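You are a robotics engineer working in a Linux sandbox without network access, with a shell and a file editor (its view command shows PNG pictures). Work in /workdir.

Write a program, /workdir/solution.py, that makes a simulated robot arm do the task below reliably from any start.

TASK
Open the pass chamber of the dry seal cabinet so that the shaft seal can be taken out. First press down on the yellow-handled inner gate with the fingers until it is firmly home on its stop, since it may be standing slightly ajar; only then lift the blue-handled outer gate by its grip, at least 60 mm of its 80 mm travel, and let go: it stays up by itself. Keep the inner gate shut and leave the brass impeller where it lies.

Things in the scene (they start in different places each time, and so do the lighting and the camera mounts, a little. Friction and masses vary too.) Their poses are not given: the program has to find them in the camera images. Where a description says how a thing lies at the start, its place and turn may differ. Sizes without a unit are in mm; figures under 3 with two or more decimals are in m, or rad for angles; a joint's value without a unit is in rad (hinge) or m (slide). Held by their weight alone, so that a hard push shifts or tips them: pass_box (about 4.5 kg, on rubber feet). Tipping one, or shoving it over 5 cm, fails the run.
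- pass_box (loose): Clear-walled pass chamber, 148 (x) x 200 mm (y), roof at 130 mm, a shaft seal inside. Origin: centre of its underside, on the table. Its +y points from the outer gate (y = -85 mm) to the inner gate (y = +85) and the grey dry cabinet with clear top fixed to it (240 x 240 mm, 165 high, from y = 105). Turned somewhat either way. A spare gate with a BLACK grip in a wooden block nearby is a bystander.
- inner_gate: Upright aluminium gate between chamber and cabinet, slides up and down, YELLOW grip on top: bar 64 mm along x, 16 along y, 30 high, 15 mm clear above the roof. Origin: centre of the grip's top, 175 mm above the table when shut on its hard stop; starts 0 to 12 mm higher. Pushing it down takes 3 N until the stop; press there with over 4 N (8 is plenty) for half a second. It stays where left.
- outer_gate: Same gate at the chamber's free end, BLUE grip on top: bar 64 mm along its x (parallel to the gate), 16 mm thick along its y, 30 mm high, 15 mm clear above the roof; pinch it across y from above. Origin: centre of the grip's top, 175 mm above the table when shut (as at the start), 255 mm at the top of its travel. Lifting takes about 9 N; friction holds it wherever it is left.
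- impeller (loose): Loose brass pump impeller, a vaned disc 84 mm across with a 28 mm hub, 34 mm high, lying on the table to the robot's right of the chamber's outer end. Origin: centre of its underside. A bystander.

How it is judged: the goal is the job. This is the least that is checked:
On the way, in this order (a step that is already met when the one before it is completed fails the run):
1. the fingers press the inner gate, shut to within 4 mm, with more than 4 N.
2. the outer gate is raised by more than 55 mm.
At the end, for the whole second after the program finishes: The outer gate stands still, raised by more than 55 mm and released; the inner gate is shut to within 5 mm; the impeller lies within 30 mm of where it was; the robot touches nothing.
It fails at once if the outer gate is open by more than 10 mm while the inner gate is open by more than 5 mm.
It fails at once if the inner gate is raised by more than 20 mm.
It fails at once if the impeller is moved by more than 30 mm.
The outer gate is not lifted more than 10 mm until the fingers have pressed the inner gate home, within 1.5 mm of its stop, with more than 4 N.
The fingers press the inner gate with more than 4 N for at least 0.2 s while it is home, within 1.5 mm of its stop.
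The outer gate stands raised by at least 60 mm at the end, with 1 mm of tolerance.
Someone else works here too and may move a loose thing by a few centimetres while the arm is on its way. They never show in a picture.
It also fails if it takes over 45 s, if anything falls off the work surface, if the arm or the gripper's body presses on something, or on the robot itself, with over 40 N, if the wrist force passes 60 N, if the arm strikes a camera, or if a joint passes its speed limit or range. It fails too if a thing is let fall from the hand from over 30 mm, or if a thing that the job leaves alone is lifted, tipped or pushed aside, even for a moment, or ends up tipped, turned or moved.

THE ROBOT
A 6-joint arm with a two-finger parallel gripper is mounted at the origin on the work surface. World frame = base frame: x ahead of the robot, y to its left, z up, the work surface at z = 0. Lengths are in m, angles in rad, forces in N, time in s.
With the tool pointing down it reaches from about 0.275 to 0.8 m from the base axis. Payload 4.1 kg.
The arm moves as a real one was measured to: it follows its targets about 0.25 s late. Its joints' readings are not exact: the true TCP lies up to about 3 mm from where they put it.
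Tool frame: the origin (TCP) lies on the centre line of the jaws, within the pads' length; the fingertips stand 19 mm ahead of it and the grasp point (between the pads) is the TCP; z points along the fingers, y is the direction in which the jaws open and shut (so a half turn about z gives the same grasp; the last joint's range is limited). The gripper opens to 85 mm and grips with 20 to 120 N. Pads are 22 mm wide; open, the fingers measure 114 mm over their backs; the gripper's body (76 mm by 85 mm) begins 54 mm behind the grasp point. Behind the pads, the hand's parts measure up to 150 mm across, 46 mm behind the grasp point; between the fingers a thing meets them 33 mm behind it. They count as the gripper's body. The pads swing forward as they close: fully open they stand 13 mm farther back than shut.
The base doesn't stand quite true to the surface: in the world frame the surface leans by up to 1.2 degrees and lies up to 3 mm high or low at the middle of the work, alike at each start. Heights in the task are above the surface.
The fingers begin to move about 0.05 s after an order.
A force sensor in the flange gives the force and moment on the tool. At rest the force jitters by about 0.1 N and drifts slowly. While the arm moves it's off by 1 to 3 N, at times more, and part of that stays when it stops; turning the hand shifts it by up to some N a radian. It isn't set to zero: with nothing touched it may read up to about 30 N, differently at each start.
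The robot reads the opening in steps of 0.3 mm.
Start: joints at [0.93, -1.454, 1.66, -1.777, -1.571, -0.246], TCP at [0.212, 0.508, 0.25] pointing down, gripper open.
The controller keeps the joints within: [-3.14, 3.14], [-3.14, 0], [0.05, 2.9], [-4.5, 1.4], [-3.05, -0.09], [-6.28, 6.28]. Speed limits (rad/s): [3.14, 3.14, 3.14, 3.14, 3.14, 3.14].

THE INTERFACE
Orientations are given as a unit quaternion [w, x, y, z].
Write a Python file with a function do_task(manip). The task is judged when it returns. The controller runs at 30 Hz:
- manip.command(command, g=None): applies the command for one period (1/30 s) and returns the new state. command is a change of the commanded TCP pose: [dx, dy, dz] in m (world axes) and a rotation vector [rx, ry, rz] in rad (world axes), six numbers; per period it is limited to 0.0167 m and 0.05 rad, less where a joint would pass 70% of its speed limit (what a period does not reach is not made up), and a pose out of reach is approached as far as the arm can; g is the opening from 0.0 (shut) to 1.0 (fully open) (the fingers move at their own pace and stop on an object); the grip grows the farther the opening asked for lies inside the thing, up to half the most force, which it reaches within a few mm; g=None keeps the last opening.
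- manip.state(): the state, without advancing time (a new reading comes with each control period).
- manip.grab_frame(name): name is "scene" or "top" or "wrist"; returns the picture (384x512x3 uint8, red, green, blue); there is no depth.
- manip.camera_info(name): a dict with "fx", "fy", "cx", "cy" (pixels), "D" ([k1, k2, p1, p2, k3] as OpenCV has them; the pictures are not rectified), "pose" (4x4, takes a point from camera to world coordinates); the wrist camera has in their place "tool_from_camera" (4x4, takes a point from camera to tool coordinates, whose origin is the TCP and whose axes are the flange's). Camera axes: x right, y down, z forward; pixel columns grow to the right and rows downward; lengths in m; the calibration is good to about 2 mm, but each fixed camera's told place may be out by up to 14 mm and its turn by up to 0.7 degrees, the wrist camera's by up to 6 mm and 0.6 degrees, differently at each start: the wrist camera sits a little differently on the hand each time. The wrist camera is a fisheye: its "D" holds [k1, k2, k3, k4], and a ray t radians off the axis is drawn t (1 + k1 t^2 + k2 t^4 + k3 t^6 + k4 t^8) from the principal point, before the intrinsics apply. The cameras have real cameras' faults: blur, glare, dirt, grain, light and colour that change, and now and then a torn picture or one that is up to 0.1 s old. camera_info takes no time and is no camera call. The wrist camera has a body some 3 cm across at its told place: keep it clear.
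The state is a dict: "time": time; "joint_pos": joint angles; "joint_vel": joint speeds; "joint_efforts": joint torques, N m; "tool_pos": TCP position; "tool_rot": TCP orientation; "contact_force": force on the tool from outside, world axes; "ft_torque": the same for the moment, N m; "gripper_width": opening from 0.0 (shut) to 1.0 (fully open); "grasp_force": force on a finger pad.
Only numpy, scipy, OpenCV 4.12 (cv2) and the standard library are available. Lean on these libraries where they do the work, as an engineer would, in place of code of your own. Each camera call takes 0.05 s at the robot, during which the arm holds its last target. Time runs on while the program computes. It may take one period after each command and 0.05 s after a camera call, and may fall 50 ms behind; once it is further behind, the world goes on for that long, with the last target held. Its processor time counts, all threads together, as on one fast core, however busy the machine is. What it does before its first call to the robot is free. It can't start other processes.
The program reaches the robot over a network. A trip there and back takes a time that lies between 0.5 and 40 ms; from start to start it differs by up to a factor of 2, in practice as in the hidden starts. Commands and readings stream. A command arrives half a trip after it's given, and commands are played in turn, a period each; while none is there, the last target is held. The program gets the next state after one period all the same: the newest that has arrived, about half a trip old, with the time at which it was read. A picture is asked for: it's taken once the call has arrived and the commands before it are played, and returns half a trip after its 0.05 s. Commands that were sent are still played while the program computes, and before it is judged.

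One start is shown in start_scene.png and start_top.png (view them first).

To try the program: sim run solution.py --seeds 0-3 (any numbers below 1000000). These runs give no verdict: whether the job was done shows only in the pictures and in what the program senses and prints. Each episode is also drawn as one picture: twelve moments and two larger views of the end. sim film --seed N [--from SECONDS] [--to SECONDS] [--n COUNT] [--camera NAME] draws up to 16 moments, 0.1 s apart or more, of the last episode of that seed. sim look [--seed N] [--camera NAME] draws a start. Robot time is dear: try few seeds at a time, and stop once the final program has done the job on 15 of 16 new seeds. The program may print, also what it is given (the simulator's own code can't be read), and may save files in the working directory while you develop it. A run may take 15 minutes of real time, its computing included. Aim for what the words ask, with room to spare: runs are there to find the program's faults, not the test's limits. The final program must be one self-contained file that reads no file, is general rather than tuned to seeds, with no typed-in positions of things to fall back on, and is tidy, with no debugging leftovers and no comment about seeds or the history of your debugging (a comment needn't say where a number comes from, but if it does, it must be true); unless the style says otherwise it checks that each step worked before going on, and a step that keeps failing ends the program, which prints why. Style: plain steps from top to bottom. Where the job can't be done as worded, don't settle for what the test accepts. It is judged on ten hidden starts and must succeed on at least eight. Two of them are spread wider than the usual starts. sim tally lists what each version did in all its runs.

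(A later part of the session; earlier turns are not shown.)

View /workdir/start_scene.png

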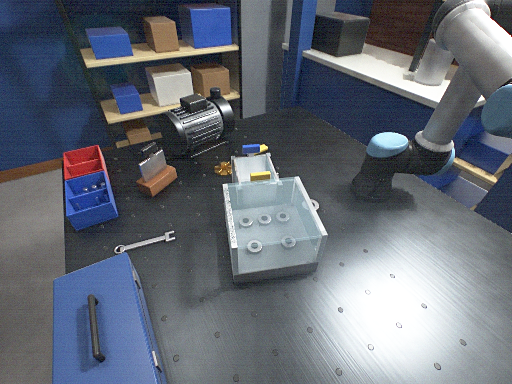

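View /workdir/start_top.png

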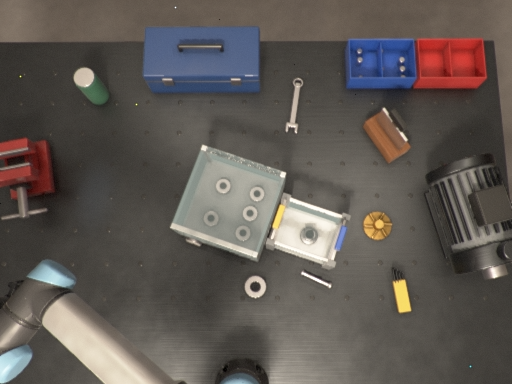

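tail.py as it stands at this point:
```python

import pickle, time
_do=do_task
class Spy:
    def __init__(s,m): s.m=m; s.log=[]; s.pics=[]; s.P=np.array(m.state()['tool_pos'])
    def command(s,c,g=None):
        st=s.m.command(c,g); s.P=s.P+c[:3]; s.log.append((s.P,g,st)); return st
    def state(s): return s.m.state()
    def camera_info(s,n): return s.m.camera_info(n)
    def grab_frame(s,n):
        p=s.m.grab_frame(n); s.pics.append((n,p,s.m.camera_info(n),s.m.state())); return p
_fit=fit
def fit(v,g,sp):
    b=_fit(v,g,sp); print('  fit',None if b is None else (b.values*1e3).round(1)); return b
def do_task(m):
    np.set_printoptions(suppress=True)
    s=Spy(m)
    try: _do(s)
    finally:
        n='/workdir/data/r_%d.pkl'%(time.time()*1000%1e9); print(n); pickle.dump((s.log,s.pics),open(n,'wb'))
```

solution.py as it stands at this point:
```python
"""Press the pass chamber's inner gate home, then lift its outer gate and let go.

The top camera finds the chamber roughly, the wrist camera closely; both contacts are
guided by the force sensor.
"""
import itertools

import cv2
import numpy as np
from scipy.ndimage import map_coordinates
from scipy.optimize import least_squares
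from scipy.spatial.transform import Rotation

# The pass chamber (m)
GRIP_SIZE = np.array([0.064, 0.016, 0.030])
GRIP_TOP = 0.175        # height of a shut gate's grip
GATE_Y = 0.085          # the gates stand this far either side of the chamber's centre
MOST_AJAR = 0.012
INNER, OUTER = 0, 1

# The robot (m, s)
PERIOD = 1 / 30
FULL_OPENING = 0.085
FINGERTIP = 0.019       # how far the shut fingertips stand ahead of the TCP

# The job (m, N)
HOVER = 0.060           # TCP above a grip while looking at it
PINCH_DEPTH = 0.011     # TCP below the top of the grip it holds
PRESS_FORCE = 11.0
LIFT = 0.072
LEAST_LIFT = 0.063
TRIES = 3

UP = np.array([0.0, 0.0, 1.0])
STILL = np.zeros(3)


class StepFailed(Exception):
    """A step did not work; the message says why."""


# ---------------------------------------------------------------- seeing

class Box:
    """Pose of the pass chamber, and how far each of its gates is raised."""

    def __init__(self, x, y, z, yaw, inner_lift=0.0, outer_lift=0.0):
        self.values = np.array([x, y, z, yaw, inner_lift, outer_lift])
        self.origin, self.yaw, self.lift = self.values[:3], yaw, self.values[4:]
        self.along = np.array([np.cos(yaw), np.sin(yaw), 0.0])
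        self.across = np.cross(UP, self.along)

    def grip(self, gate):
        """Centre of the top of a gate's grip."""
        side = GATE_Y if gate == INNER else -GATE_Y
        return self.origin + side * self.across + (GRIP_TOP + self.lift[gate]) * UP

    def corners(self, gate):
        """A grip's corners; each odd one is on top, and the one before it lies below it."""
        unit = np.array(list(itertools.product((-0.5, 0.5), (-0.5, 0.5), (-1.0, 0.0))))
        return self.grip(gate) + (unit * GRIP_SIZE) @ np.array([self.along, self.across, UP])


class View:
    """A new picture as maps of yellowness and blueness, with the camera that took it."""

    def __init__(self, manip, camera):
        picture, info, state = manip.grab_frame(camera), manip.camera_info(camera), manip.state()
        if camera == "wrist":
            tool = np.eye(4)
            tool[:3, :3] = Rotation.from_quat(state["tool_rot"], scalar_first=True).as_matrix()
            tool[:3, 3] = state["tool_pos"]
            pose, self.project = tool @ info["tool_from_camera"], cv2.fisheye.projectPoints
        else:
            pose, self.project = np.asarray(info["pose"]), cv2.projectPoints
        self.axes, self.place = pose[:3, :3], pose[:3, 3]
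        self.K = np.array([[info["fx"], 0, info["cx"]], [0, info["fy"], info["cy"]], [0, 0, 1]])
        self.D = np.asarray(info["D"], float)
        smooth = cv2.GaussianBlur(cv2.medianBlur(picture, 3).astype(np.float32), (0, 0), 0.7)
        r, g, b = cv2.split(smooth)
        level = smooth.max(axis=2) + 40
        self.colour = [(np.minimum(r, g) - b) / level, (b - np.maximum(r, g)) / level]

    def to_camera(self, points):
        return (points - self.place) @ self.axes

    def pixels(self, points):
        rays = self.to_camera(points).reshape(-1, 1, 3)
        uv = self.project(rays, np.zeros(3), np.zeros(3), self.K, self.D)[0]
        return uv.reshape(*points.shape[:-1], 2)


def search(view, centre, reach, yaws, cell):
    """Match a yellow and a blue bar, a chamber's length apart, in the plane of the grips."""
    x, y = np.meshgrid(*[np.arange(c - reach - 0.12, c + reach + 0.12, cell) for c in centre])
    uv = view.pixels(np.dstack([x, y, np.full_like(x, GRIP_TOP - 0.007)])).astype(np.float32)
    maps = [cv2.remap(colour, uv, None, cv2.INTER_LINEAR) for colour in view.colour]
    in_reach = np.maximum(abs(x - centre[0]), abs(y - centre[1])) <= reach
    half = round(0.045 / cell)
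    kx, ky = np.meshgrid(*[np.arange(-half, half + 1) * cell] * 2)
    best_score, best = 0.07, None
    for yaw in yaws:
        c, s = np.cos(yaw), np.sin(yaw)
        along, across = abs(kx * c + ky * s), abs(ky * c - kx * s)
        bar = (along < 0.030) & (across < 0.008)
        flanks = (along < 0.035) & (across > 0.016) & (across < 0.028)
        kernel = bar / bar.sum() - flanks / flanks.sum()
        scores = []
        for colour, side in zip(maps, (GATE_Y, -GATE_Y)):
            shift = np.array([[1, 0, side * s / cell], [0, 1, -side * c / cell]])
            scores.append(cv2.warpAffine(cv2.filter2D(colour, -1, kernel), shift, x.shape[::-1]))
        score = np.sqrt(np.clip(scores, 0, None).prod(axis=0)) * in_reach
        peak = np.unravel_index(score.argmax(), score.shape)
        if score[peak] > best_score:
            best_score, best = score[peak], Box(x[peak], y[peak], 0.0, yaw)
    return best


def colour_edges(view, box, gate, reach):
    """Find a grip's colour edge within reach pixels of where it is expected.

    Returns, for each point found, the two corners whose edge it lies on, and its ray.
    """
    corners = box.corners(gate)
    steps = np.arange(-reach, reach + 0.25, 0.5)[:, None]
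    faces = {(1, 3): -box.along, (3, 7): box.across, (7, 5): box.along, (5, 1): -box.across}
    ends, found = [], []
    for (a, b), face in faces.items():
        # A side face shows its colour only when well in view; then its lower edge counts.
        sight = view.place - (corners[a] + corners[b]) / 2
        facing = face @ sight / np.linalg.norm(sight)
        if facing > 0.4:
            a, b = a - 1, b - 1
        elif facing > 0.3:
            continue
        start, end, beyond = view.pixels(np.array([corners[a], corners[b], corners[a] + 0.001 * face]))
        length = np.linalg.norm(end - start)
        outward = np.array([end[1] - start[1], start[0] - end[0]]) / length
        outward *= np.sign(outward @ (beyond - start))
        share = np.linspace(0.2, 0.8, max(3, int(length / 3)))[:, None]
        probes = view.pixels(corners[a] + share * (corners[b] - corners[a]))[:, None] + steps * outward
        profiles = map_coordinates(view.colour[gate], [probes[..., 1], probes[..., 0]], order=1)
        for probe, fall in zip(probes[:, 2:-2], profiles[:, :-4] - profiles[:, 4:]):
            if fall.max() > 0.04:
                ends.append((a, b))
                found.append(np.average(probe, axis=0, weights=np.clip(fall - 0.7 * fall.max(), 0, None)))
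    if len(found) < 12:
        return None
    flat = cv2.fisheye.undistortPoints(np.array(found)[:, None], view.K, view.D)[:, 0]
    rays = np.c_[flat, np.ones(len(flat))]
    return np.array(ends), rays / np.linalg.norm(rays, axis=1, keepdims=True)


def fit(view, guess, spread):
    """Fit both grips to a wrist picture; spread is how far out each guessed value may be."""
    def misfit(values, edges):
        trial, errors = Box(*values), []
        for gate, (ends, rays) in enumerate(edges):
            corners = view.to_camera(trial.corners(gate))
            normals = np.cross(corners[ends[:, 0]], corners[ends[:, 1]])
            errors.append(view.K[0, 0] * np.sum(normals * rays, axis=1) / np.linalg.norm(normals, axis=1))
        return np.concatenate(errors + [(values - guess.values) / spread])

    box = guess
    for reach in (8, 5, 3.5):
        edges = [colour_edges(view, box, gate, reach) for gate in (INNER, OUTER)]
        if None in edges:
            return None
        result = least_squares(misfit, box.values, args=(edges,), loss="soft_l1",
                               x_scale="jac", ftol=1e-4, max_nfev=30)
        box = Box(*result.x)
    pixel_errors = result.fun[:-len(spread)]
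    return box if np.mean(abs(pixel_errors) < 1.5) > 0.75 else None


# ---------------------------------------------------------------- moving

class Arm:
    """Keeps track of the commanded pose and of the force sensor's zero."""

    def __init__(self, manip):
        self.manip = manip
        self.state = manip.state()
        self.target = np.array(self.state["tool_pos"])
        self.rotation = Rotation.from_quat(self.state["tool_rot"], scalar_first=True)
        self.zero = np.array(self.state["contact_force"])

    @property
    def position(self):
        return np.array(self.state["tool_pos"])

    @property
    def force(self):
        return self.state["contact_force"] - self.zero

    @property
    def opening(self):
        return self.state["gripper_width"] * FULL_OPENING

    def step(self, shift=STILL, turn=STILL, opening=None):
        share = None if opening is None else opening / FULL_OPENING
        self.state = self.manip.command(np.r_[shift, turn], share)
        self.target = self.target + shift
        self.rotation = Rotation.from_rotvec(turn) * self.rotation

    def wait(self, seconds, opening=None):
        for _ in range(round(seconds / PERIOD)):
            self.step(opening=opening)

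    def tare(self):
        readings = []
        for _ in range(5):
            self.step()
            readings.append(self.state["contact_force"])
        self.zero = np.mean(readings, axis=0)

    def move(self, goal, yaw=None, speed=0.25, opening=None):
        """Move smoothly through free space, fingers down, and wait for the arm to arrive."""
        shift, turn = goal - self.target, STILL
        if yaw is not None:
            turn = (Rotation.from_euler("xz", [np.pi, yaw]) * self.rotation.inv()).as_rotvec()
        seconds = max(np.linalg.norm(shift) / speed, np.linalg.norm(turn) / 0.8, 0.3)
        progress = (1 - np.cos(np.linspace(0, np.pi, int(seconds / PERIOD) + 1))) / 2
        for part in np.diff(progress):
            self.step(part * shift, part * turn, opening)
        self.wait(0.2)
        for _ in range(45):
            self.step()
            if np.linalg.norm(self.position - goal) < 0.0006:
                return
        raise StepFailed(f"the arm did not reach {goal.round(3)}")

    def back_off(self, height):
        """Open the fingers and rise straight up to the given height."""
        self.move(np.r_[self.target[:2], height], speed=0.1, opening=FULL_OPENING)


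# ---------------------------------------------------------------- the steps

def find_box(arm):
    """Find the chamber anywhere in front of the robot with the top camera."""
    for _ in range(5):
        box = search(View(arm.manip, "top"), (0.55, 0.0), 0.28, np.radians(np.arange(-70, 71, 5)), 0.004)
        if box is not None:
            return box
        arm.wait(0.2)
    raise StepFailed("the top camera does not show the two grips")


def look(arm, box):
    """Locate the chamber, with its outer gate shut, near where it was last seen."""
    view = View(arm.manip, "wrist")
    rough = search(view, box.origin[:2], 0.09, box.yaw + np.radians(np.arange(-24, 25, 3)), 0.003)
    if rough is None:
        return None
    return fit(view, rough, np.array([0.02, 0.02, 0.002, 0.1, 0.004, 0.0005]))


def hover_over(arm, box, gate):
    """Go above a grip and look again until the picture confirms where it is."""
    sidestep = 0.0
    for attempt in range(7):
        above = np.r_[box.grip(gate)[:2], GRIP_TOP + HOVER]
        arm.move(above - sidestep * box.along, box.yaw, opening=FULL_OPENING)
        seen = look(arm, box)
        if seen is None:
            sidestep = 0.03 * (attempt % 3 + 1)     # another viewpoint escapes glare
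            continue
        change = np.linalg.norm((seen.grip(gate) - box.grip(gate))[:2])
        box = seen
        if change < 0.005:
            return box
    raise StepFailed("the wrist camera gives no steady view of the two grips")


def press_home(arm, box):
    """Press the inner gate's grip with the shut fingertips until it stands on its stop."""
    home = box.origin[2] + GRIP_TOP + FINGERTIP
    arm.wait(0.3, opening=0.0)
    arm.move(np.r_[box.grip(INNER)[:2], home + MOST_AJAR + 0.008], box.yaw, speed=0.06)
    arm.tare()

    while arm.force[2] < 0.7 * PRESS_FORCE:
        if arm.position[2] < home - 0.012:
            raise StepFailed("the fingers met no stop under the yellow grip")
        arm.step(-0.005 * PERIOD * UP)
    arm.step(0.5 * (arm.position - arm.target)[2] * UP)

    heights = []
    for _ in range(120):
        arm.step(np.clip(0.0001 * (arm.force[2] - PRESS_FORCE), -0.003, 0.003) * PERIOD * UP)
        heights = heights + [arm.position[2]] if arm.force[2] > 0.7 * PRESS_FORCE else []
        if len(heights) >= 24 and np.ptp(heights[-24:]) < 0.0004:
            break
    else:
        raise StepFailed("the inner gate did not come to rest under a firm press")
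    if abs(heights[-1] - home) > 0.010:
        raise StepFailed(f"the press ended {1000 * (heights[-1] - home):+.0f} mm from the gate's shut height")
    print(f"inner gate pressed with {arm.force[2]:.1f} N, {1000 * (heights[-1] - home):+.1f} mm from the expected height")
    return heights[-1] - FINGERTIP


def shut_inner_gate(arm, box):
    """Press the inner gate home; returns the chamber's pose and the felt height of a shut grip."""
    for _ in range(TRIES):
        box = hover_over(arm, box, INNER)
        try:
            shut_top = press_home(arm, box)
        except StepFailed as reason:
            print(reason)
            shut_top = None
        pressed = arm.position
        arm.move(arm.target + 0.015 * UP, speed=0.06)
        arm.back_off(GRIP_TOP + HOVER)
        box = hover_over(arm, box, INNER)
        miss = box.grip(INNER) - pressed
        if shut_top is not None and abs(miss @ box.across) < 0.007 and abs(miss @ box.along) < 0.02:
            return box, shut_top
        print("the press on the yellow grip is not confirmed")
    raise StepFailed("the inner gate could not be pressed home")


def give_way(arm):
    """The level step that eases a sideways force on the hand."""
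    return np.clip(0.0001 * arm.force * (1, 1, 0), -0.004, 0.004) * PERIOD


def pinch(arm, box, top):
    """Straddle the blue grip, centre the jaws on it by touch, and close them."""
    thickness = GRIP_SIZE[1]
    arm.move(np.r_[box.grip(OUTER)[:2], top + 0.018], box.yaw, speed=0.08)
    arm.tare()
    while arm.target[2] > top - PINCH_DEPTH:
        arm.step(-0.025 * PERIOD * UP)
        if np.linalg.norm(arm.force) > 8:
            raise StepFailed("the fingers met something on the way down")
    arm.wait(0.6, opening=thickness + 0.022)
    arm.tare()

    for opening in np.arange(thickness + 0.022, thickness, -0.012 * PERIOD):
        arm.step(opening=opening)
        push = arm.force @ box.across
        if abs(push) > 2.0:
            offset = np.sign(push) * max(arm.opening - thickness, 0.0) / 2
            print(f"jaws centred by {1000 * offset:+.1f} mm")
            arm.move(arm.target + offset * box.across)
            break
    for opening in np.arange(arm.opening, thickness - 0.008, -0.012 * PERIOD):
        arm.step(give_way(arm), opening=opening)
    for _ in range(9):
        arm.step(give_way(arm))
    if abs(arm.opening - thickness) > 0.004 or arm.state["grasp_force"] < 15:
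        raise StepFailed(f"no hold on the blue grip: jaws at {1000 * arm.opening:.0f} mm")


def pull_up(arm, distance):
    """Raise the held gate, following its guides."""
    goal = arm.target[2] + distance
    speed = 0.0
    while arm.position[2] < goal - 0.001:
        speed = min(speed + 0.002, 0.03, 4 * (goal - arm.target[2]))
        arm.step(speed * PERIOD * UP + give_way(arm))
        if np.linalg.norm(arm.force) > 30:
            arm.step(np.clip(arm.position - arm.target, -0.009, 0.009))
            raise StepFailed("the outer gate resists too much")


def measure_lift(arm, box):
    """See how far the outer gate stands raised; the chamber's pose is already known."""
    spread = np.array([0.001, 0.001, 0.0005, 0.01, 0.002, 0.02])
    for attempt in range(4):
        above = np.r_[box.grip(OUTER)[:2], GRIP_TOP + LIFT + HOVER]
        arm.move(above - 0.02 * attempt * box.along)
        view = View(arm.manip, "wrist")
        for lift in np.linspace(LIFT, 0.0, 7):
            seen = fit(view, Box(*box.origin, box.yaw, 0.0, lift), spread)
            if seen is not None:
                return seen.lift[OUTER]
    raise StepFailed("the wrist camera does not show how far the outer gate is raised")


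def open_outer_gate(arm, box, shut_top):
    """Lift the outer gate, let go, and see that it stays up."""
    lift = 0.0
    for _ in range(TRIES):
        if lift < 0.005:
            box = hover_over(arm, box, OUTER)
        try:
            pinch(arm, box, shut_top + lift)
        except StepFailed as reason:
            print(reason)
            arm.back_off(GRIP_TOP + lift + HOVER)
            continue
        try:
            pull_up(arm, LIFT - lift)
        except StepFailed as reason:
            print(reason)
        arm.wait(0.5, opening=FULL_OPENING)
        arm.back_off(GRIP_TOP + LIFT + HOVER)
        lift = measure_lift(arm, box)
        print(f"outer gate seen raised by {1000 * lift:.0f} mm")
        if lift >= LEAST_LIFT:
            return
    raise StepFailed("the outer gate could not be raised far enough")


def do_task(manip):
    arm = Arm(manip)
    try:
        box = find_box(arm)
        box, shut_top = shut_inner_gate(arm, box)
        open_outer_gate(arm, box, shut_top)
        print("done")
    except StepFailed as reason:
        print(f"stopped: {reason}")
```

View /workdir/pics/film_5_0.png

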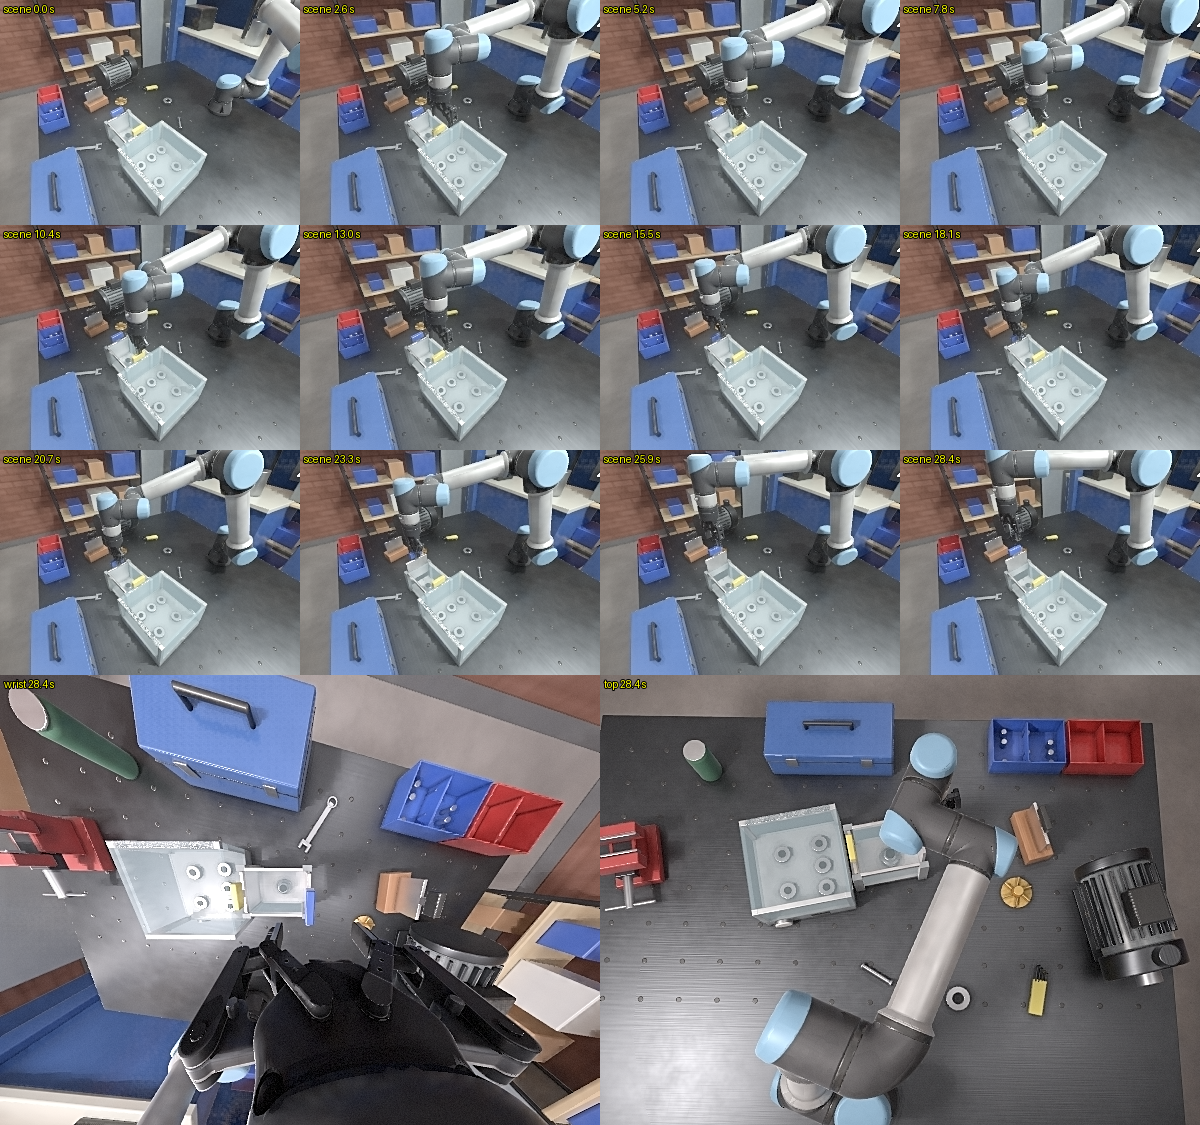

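```bash
cd /workdir; python3 - <<'E'
s=open('solution.py').read()
def rep(a,b):
    global s
    assert s.count(a)==1,a
    s=s.replace(a,b)
rep('''def fit(view, guess, spread):
    """Fit both grips to''','''def fit(view, guess, spread, gates):
    """Fit the gates' grips to''')
rep("in enumerate(edges):","in zip(gates, edges):")
rep("for gate in (INNER, OUTER)]\n        if None","for gate in gates]\n        if None")
rep("0.1, 0.004, 0.0005]))","0.1, 0.004, 0.0005]), (INNER, OUTER))")
rep("0.0, lift), spread)","0.0, lift), spread, (OUTER,))")
rep("[0.001, 0.001, 0.0005, 0.01, 0.002, 0.02]","[0.001, 0.001, 0.0001, 0.005, 0.001, 0.02]")
rep('''    def back_off(self''','''    def halt(self):
        """Take the target back to where the lagging arm is now."""
        self.step(np.clip(self.position - self.target, -0.009, 0.009))

    def back_off(self''')
rep('''        arm.step(-0.025 * PERIOD * UP)
        if np.linalg.norm(arm.force) > 8:
''','''        arm.step(-0.02 * PERIOD * UP)
        if np.linalg.norm(arm.force) > 7:
            arm.halt()
''')
rep("top + 0.018]","top + 0.014]")
rep(s[s.index("    goal = arm.target[2] + distance"):s.index('            raise StepFailed("the outer gate resists')],'''    for part in smooth_parts(distance / 0.028):
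        arm.step(part * distance * UP + give_way(arm))
        if np.linalg.norm(arm.force) > 22:
            arm.halt()
''')
rep('''resists too much")
''','''resists too much")
    for _ in range(15):
        arm.step(give_way(arm))
''')
rep('''        progress = (1 - np.cos(np.linspace(0, np.pi, int(seconds / PERIOD) + 1))) / 2
        for part in np.diff(progress):''','''        for part in smooth_parts(seconds):''')
rep('''class Arm:''','''def smooth_parts(seconds):
    """Each period's share of a move that starts and ends at rest."""
    return np.diff(-np.cos(np.linspace(0, np.pi, int(seconds / PERIOD) + 2)) / 2)


class Arm:''')
rep("-0.005 * PERIOD * UP","-0.006 * PERIOD * UP")
rep('''    if abs(heights[-1] - home) > 0.010:
        raise StepFailed(f"the press ended {1000 * (heights[-1] - home):+.0f} mm from the gate's shut height")
    print(f"inner gate pressed with {arm.force[2]:.1f} N, {1000 * (heights[-1] - home):+.1f} mm from the expected height")
    return heights[-1] - FINGERTIP
''','''    if abs(heights[-1] - home) > 0.008:
        raise StepFailed(f"the press ended {1000 * (heights[-1] - home):+.0f} mm from the shut height")
    shut_top = heights[-1] - FINGERTIP
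    print(f"inner gate pressed with {arm.force[2]:.1f} N, its top at {1000 * shut_top:.1f} mm")
    return shut_top
''')
rep('''until it stands on its stop."""''','''until it stands on its stop.

    Returns the height of the grip's top, as felt.
    """''')
open('solution.py','w').write(s)
E
sed -i 's/def fit(v,g,sp):/def fit(v,g,sp,gs):/; s/_fit(v,g,sp)/_fit(v,g,sp,gs)/' tail.py
mkdir -p tops; for s in $(seq 100 147); do f=$(sim look --seed $s --camera top | awk '{print $2}'); mv $f tops/$s.png; done
cat > t2.py <<'E'
import re,glob,pickle,cv2,numpy as np
src=open('solution.py').read().replace("    return best\n","    return best,best_score\n"); exec(src)
info=pickle.load(open('data/info0.pkl','rb'))['top']
class M:
    def grab_frame(s,n): return im
    def camera_info(s,n): return info
    def state(s): return None
T=[];V=[]
for f in sorted(glob.glob('tops/*')):
    im=cv2.imread(f)[...,::-1].copy(); v=View(M(),'top')
    b,sc=search(v,(0.55,0),0.28,np.radians(np.arange(-70,71,5)),0.004); V.append([*b.origin[:2],np.degrees(b.yaw),sc])
    for g in (0,1): cv2.circle(im,tuple(v.pixels(b.grip(g)[None])[0].round().astype(int)),3,(255,0,0),-1)
    T.append(im[70:290,170:420])
V=np.array(V);print(V.min(0),V.max(0))
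cv2.imwrite('m.png',np.vstack([np.hstack(T[k:k+8]) for k in range(0,48,8)])[...,::-1])
E
python3 t2.py
```

View /workdir/m.png

```text
[  0.414       -0.252      -40.           0.17064169] [ 0.71        0.156      35.          0.34179786]
```

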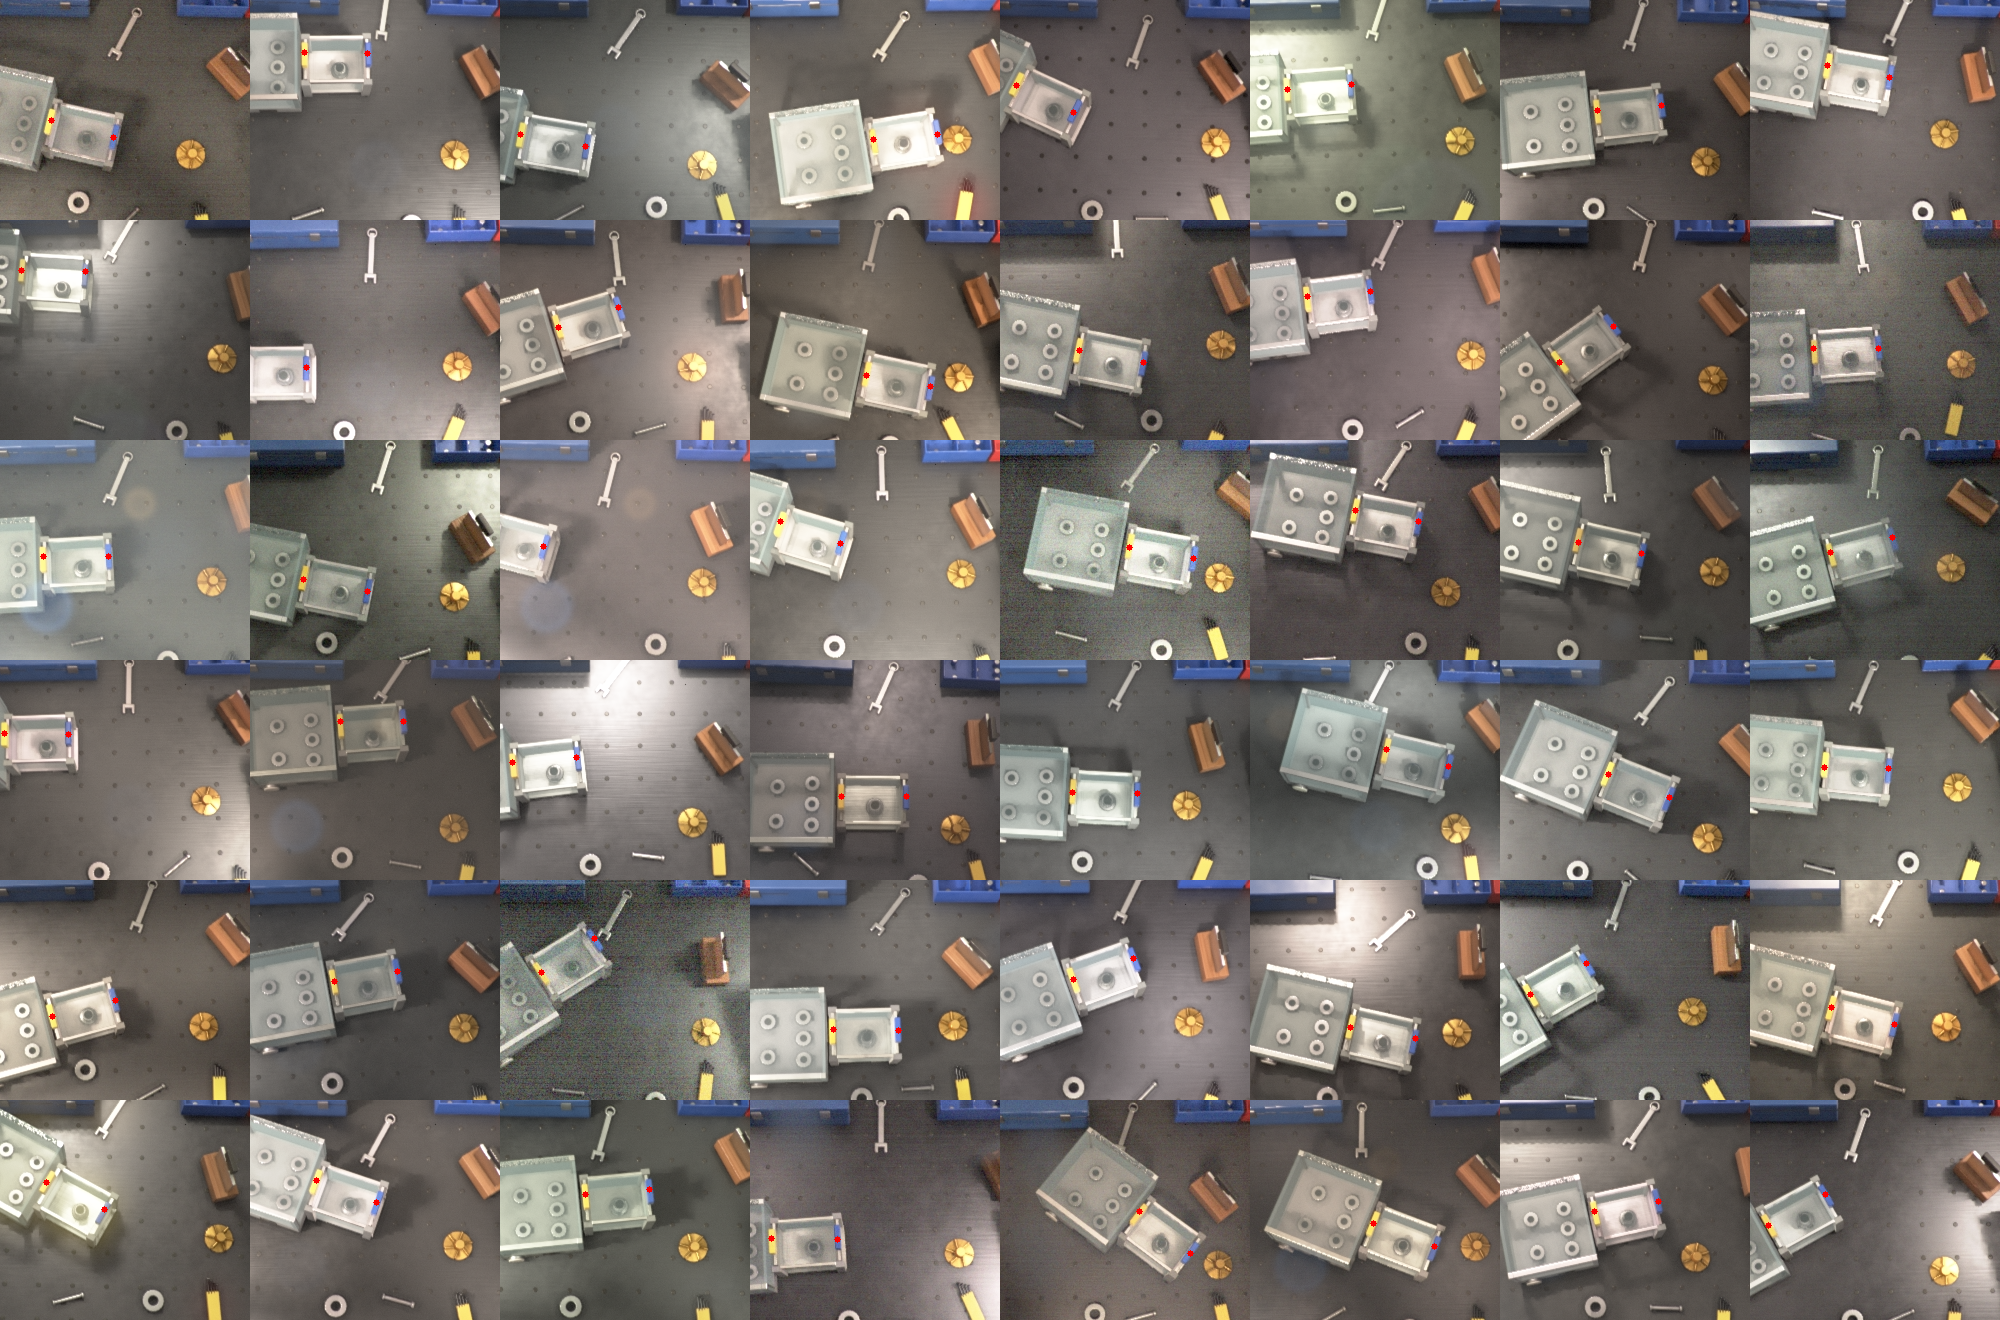

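```bash
cd /workdir; sed -i 's/(0.55, 0.0), 0.28,/(0.55, 0.0), 0.34,/' solution.py; sed -i 's/,0.28,/,0.34,/' t2.py; python3 t2.py; cat solution.py tail.py > dev.py; for s in 108 116 134 144; do sim run dev.py --seeds $s; done
```

```text
[  0.414       -0.252      -40.           0.17064169] [ 0.71        0.156      35.          0.34179786]
seed 108: ran (28.22 s, 0.52 s of it while the program computed)
  peaks (forces smoothed over 0.04 s; joint_speed as a share of its limit): {'wrist_N': 12.01, 'joint_speed': 0.2}; upsets: ['pass_box was moved 27 mm at 2.4 s']
  printed:
      fit [ 703.3   93.5   -7.9 -102.3    1.2   -0.1]
      fit [ 704.6   95.4   -6.7 -110.5    3.2   -0.2]
    inner gate pressed with 9.5 N, its top at 168.3 mm
      fit [ 705.5   95.5   -6.5 -119.7    3.    -0.2]
      fit [707.4  94.5  -1.  -77.6 -10.1   0. ]
      fit [708.   94.7  -0.1 -69.3 -11.2   0.1]
    jaws centred by -1.6 mm
      fit [709.7  95.9  -0.1 -71.6   0.   73.1]
    outer gate seen raised by 73 mm
    done
    /workdir/data/r_214759959.pkl
seed 108 drawn, picture: /workdir/pics/film_6_108.png
1 run
seed 116: ran (27.12 s, 0.43 s of it while the program computed)
  peaks (forces smoothed over 0.04 s; joint_speed as a share of its limit): {'wrist_N': 15.04, 'joint_speed': 0.25}
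  printed:
      fit [539.6   9.8  -2.2  18.2   2.9  -0.1]
      fit [540.    9.5  -2.8  21.9   2.6  -0.1]
    inner gate pressed with 11.3 N, its top at 170.7 mm
      fit [540.1   9.6  -2.9  18.8  -1.9  -0.1]
      fit [542.9   8.6  -2.8  20.6  -4.7  -0.1]
    jaws centred by -3.1 mm
      fit [542.9   9.3  -2.8  20.7   0.   67.6]
    outer gate seen raised by 68 mm
    done
    /workdir/data/r_214787670.pkl
seed 116 drawn, picture: /workdir/pics/film_7_116.png
1 run
seed 134: ran (42.15 s, 1.1 s of it while the program computed)
  peaks (forces smoothed over 0.04 s; joint_speed as a share of its limit): {'wrist_N': 16.41, 'joint_speed': 0.25}; upsets: ['pass_box was moved 31 mm at 6.5 s']
  printed:
      fit [640.    1.1 -19.8 558.5   9.9  -0.2]
      fit [640.7   0.3 -19.7 559.5   9.7  -0.2]
    the press ended +15 mm from the shut height
      fit [606.8 -14.  -22.2 582.7   0.1  -0.1]
      fit [612.6 -12.7 -19.3 558.2   6.5  -0.2]
      fit None
      fit [612.1 -11.6  -2.3 560.9 -10.3  -0. ]
    the press on the yellow grip is not confirmed
      fit [612.  -11.8  -2.4 563.2 -10.9  -0. ]
    inner gate pressed with 11.6 N, its top at 170.9 mm
      fit [612.3 -11.5  -2.3 569.7 -10.8  -0. ]
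      fit [615.7  -9.5  -0.7 564.7  -9.4   0. ]
    jaws centred by -3.5 mm
      fit [615.   -8.7  -0.7 563.9   0.   63.3]
    outer gate seen raised by 63 mm
    done
    /workdir/data/r_214832419.pkl
seed 134 drawn, picture: /workdir/pics/film_8_134.png
1 run
seed 144: ran (27.27 s, 0.45 s of it while the program computed)
  peaks (forces smoothed over 0.04 s; joint_speed as a share of its limit): {'wrist_N': 12.74, 'joint_speed': 0.3}; upsets: ['pass_box was moved 30 mm at 2.7 s']
  printed:
      fit [ 511.6 -270.1   -3.1 -688.6   -6.2   -0.1]
      fit [ 512.2 -269.4   -3.9 -681.7   -5.5   -0.1]
    inner gate pressed with 10.9 N, its top at 174.6 mm
      fit [ 512.5 -269.2   -3.6 -683.9   -7.5   -0.1]
      fit [ 514.3 -271.9   -6.8 -698.3   -1.3   -0.1]
    jaws centred by -0.9 mm
      fit [ 514.2 -270.9   -6.8 -699.7    0.    67.4]
    outer gate seen raised by 67 mm
    done
    /workdir/data/r_214861988.pkl
seed 144 drawn, picture: /workdir/pics/film_9_144.png
1 run
```

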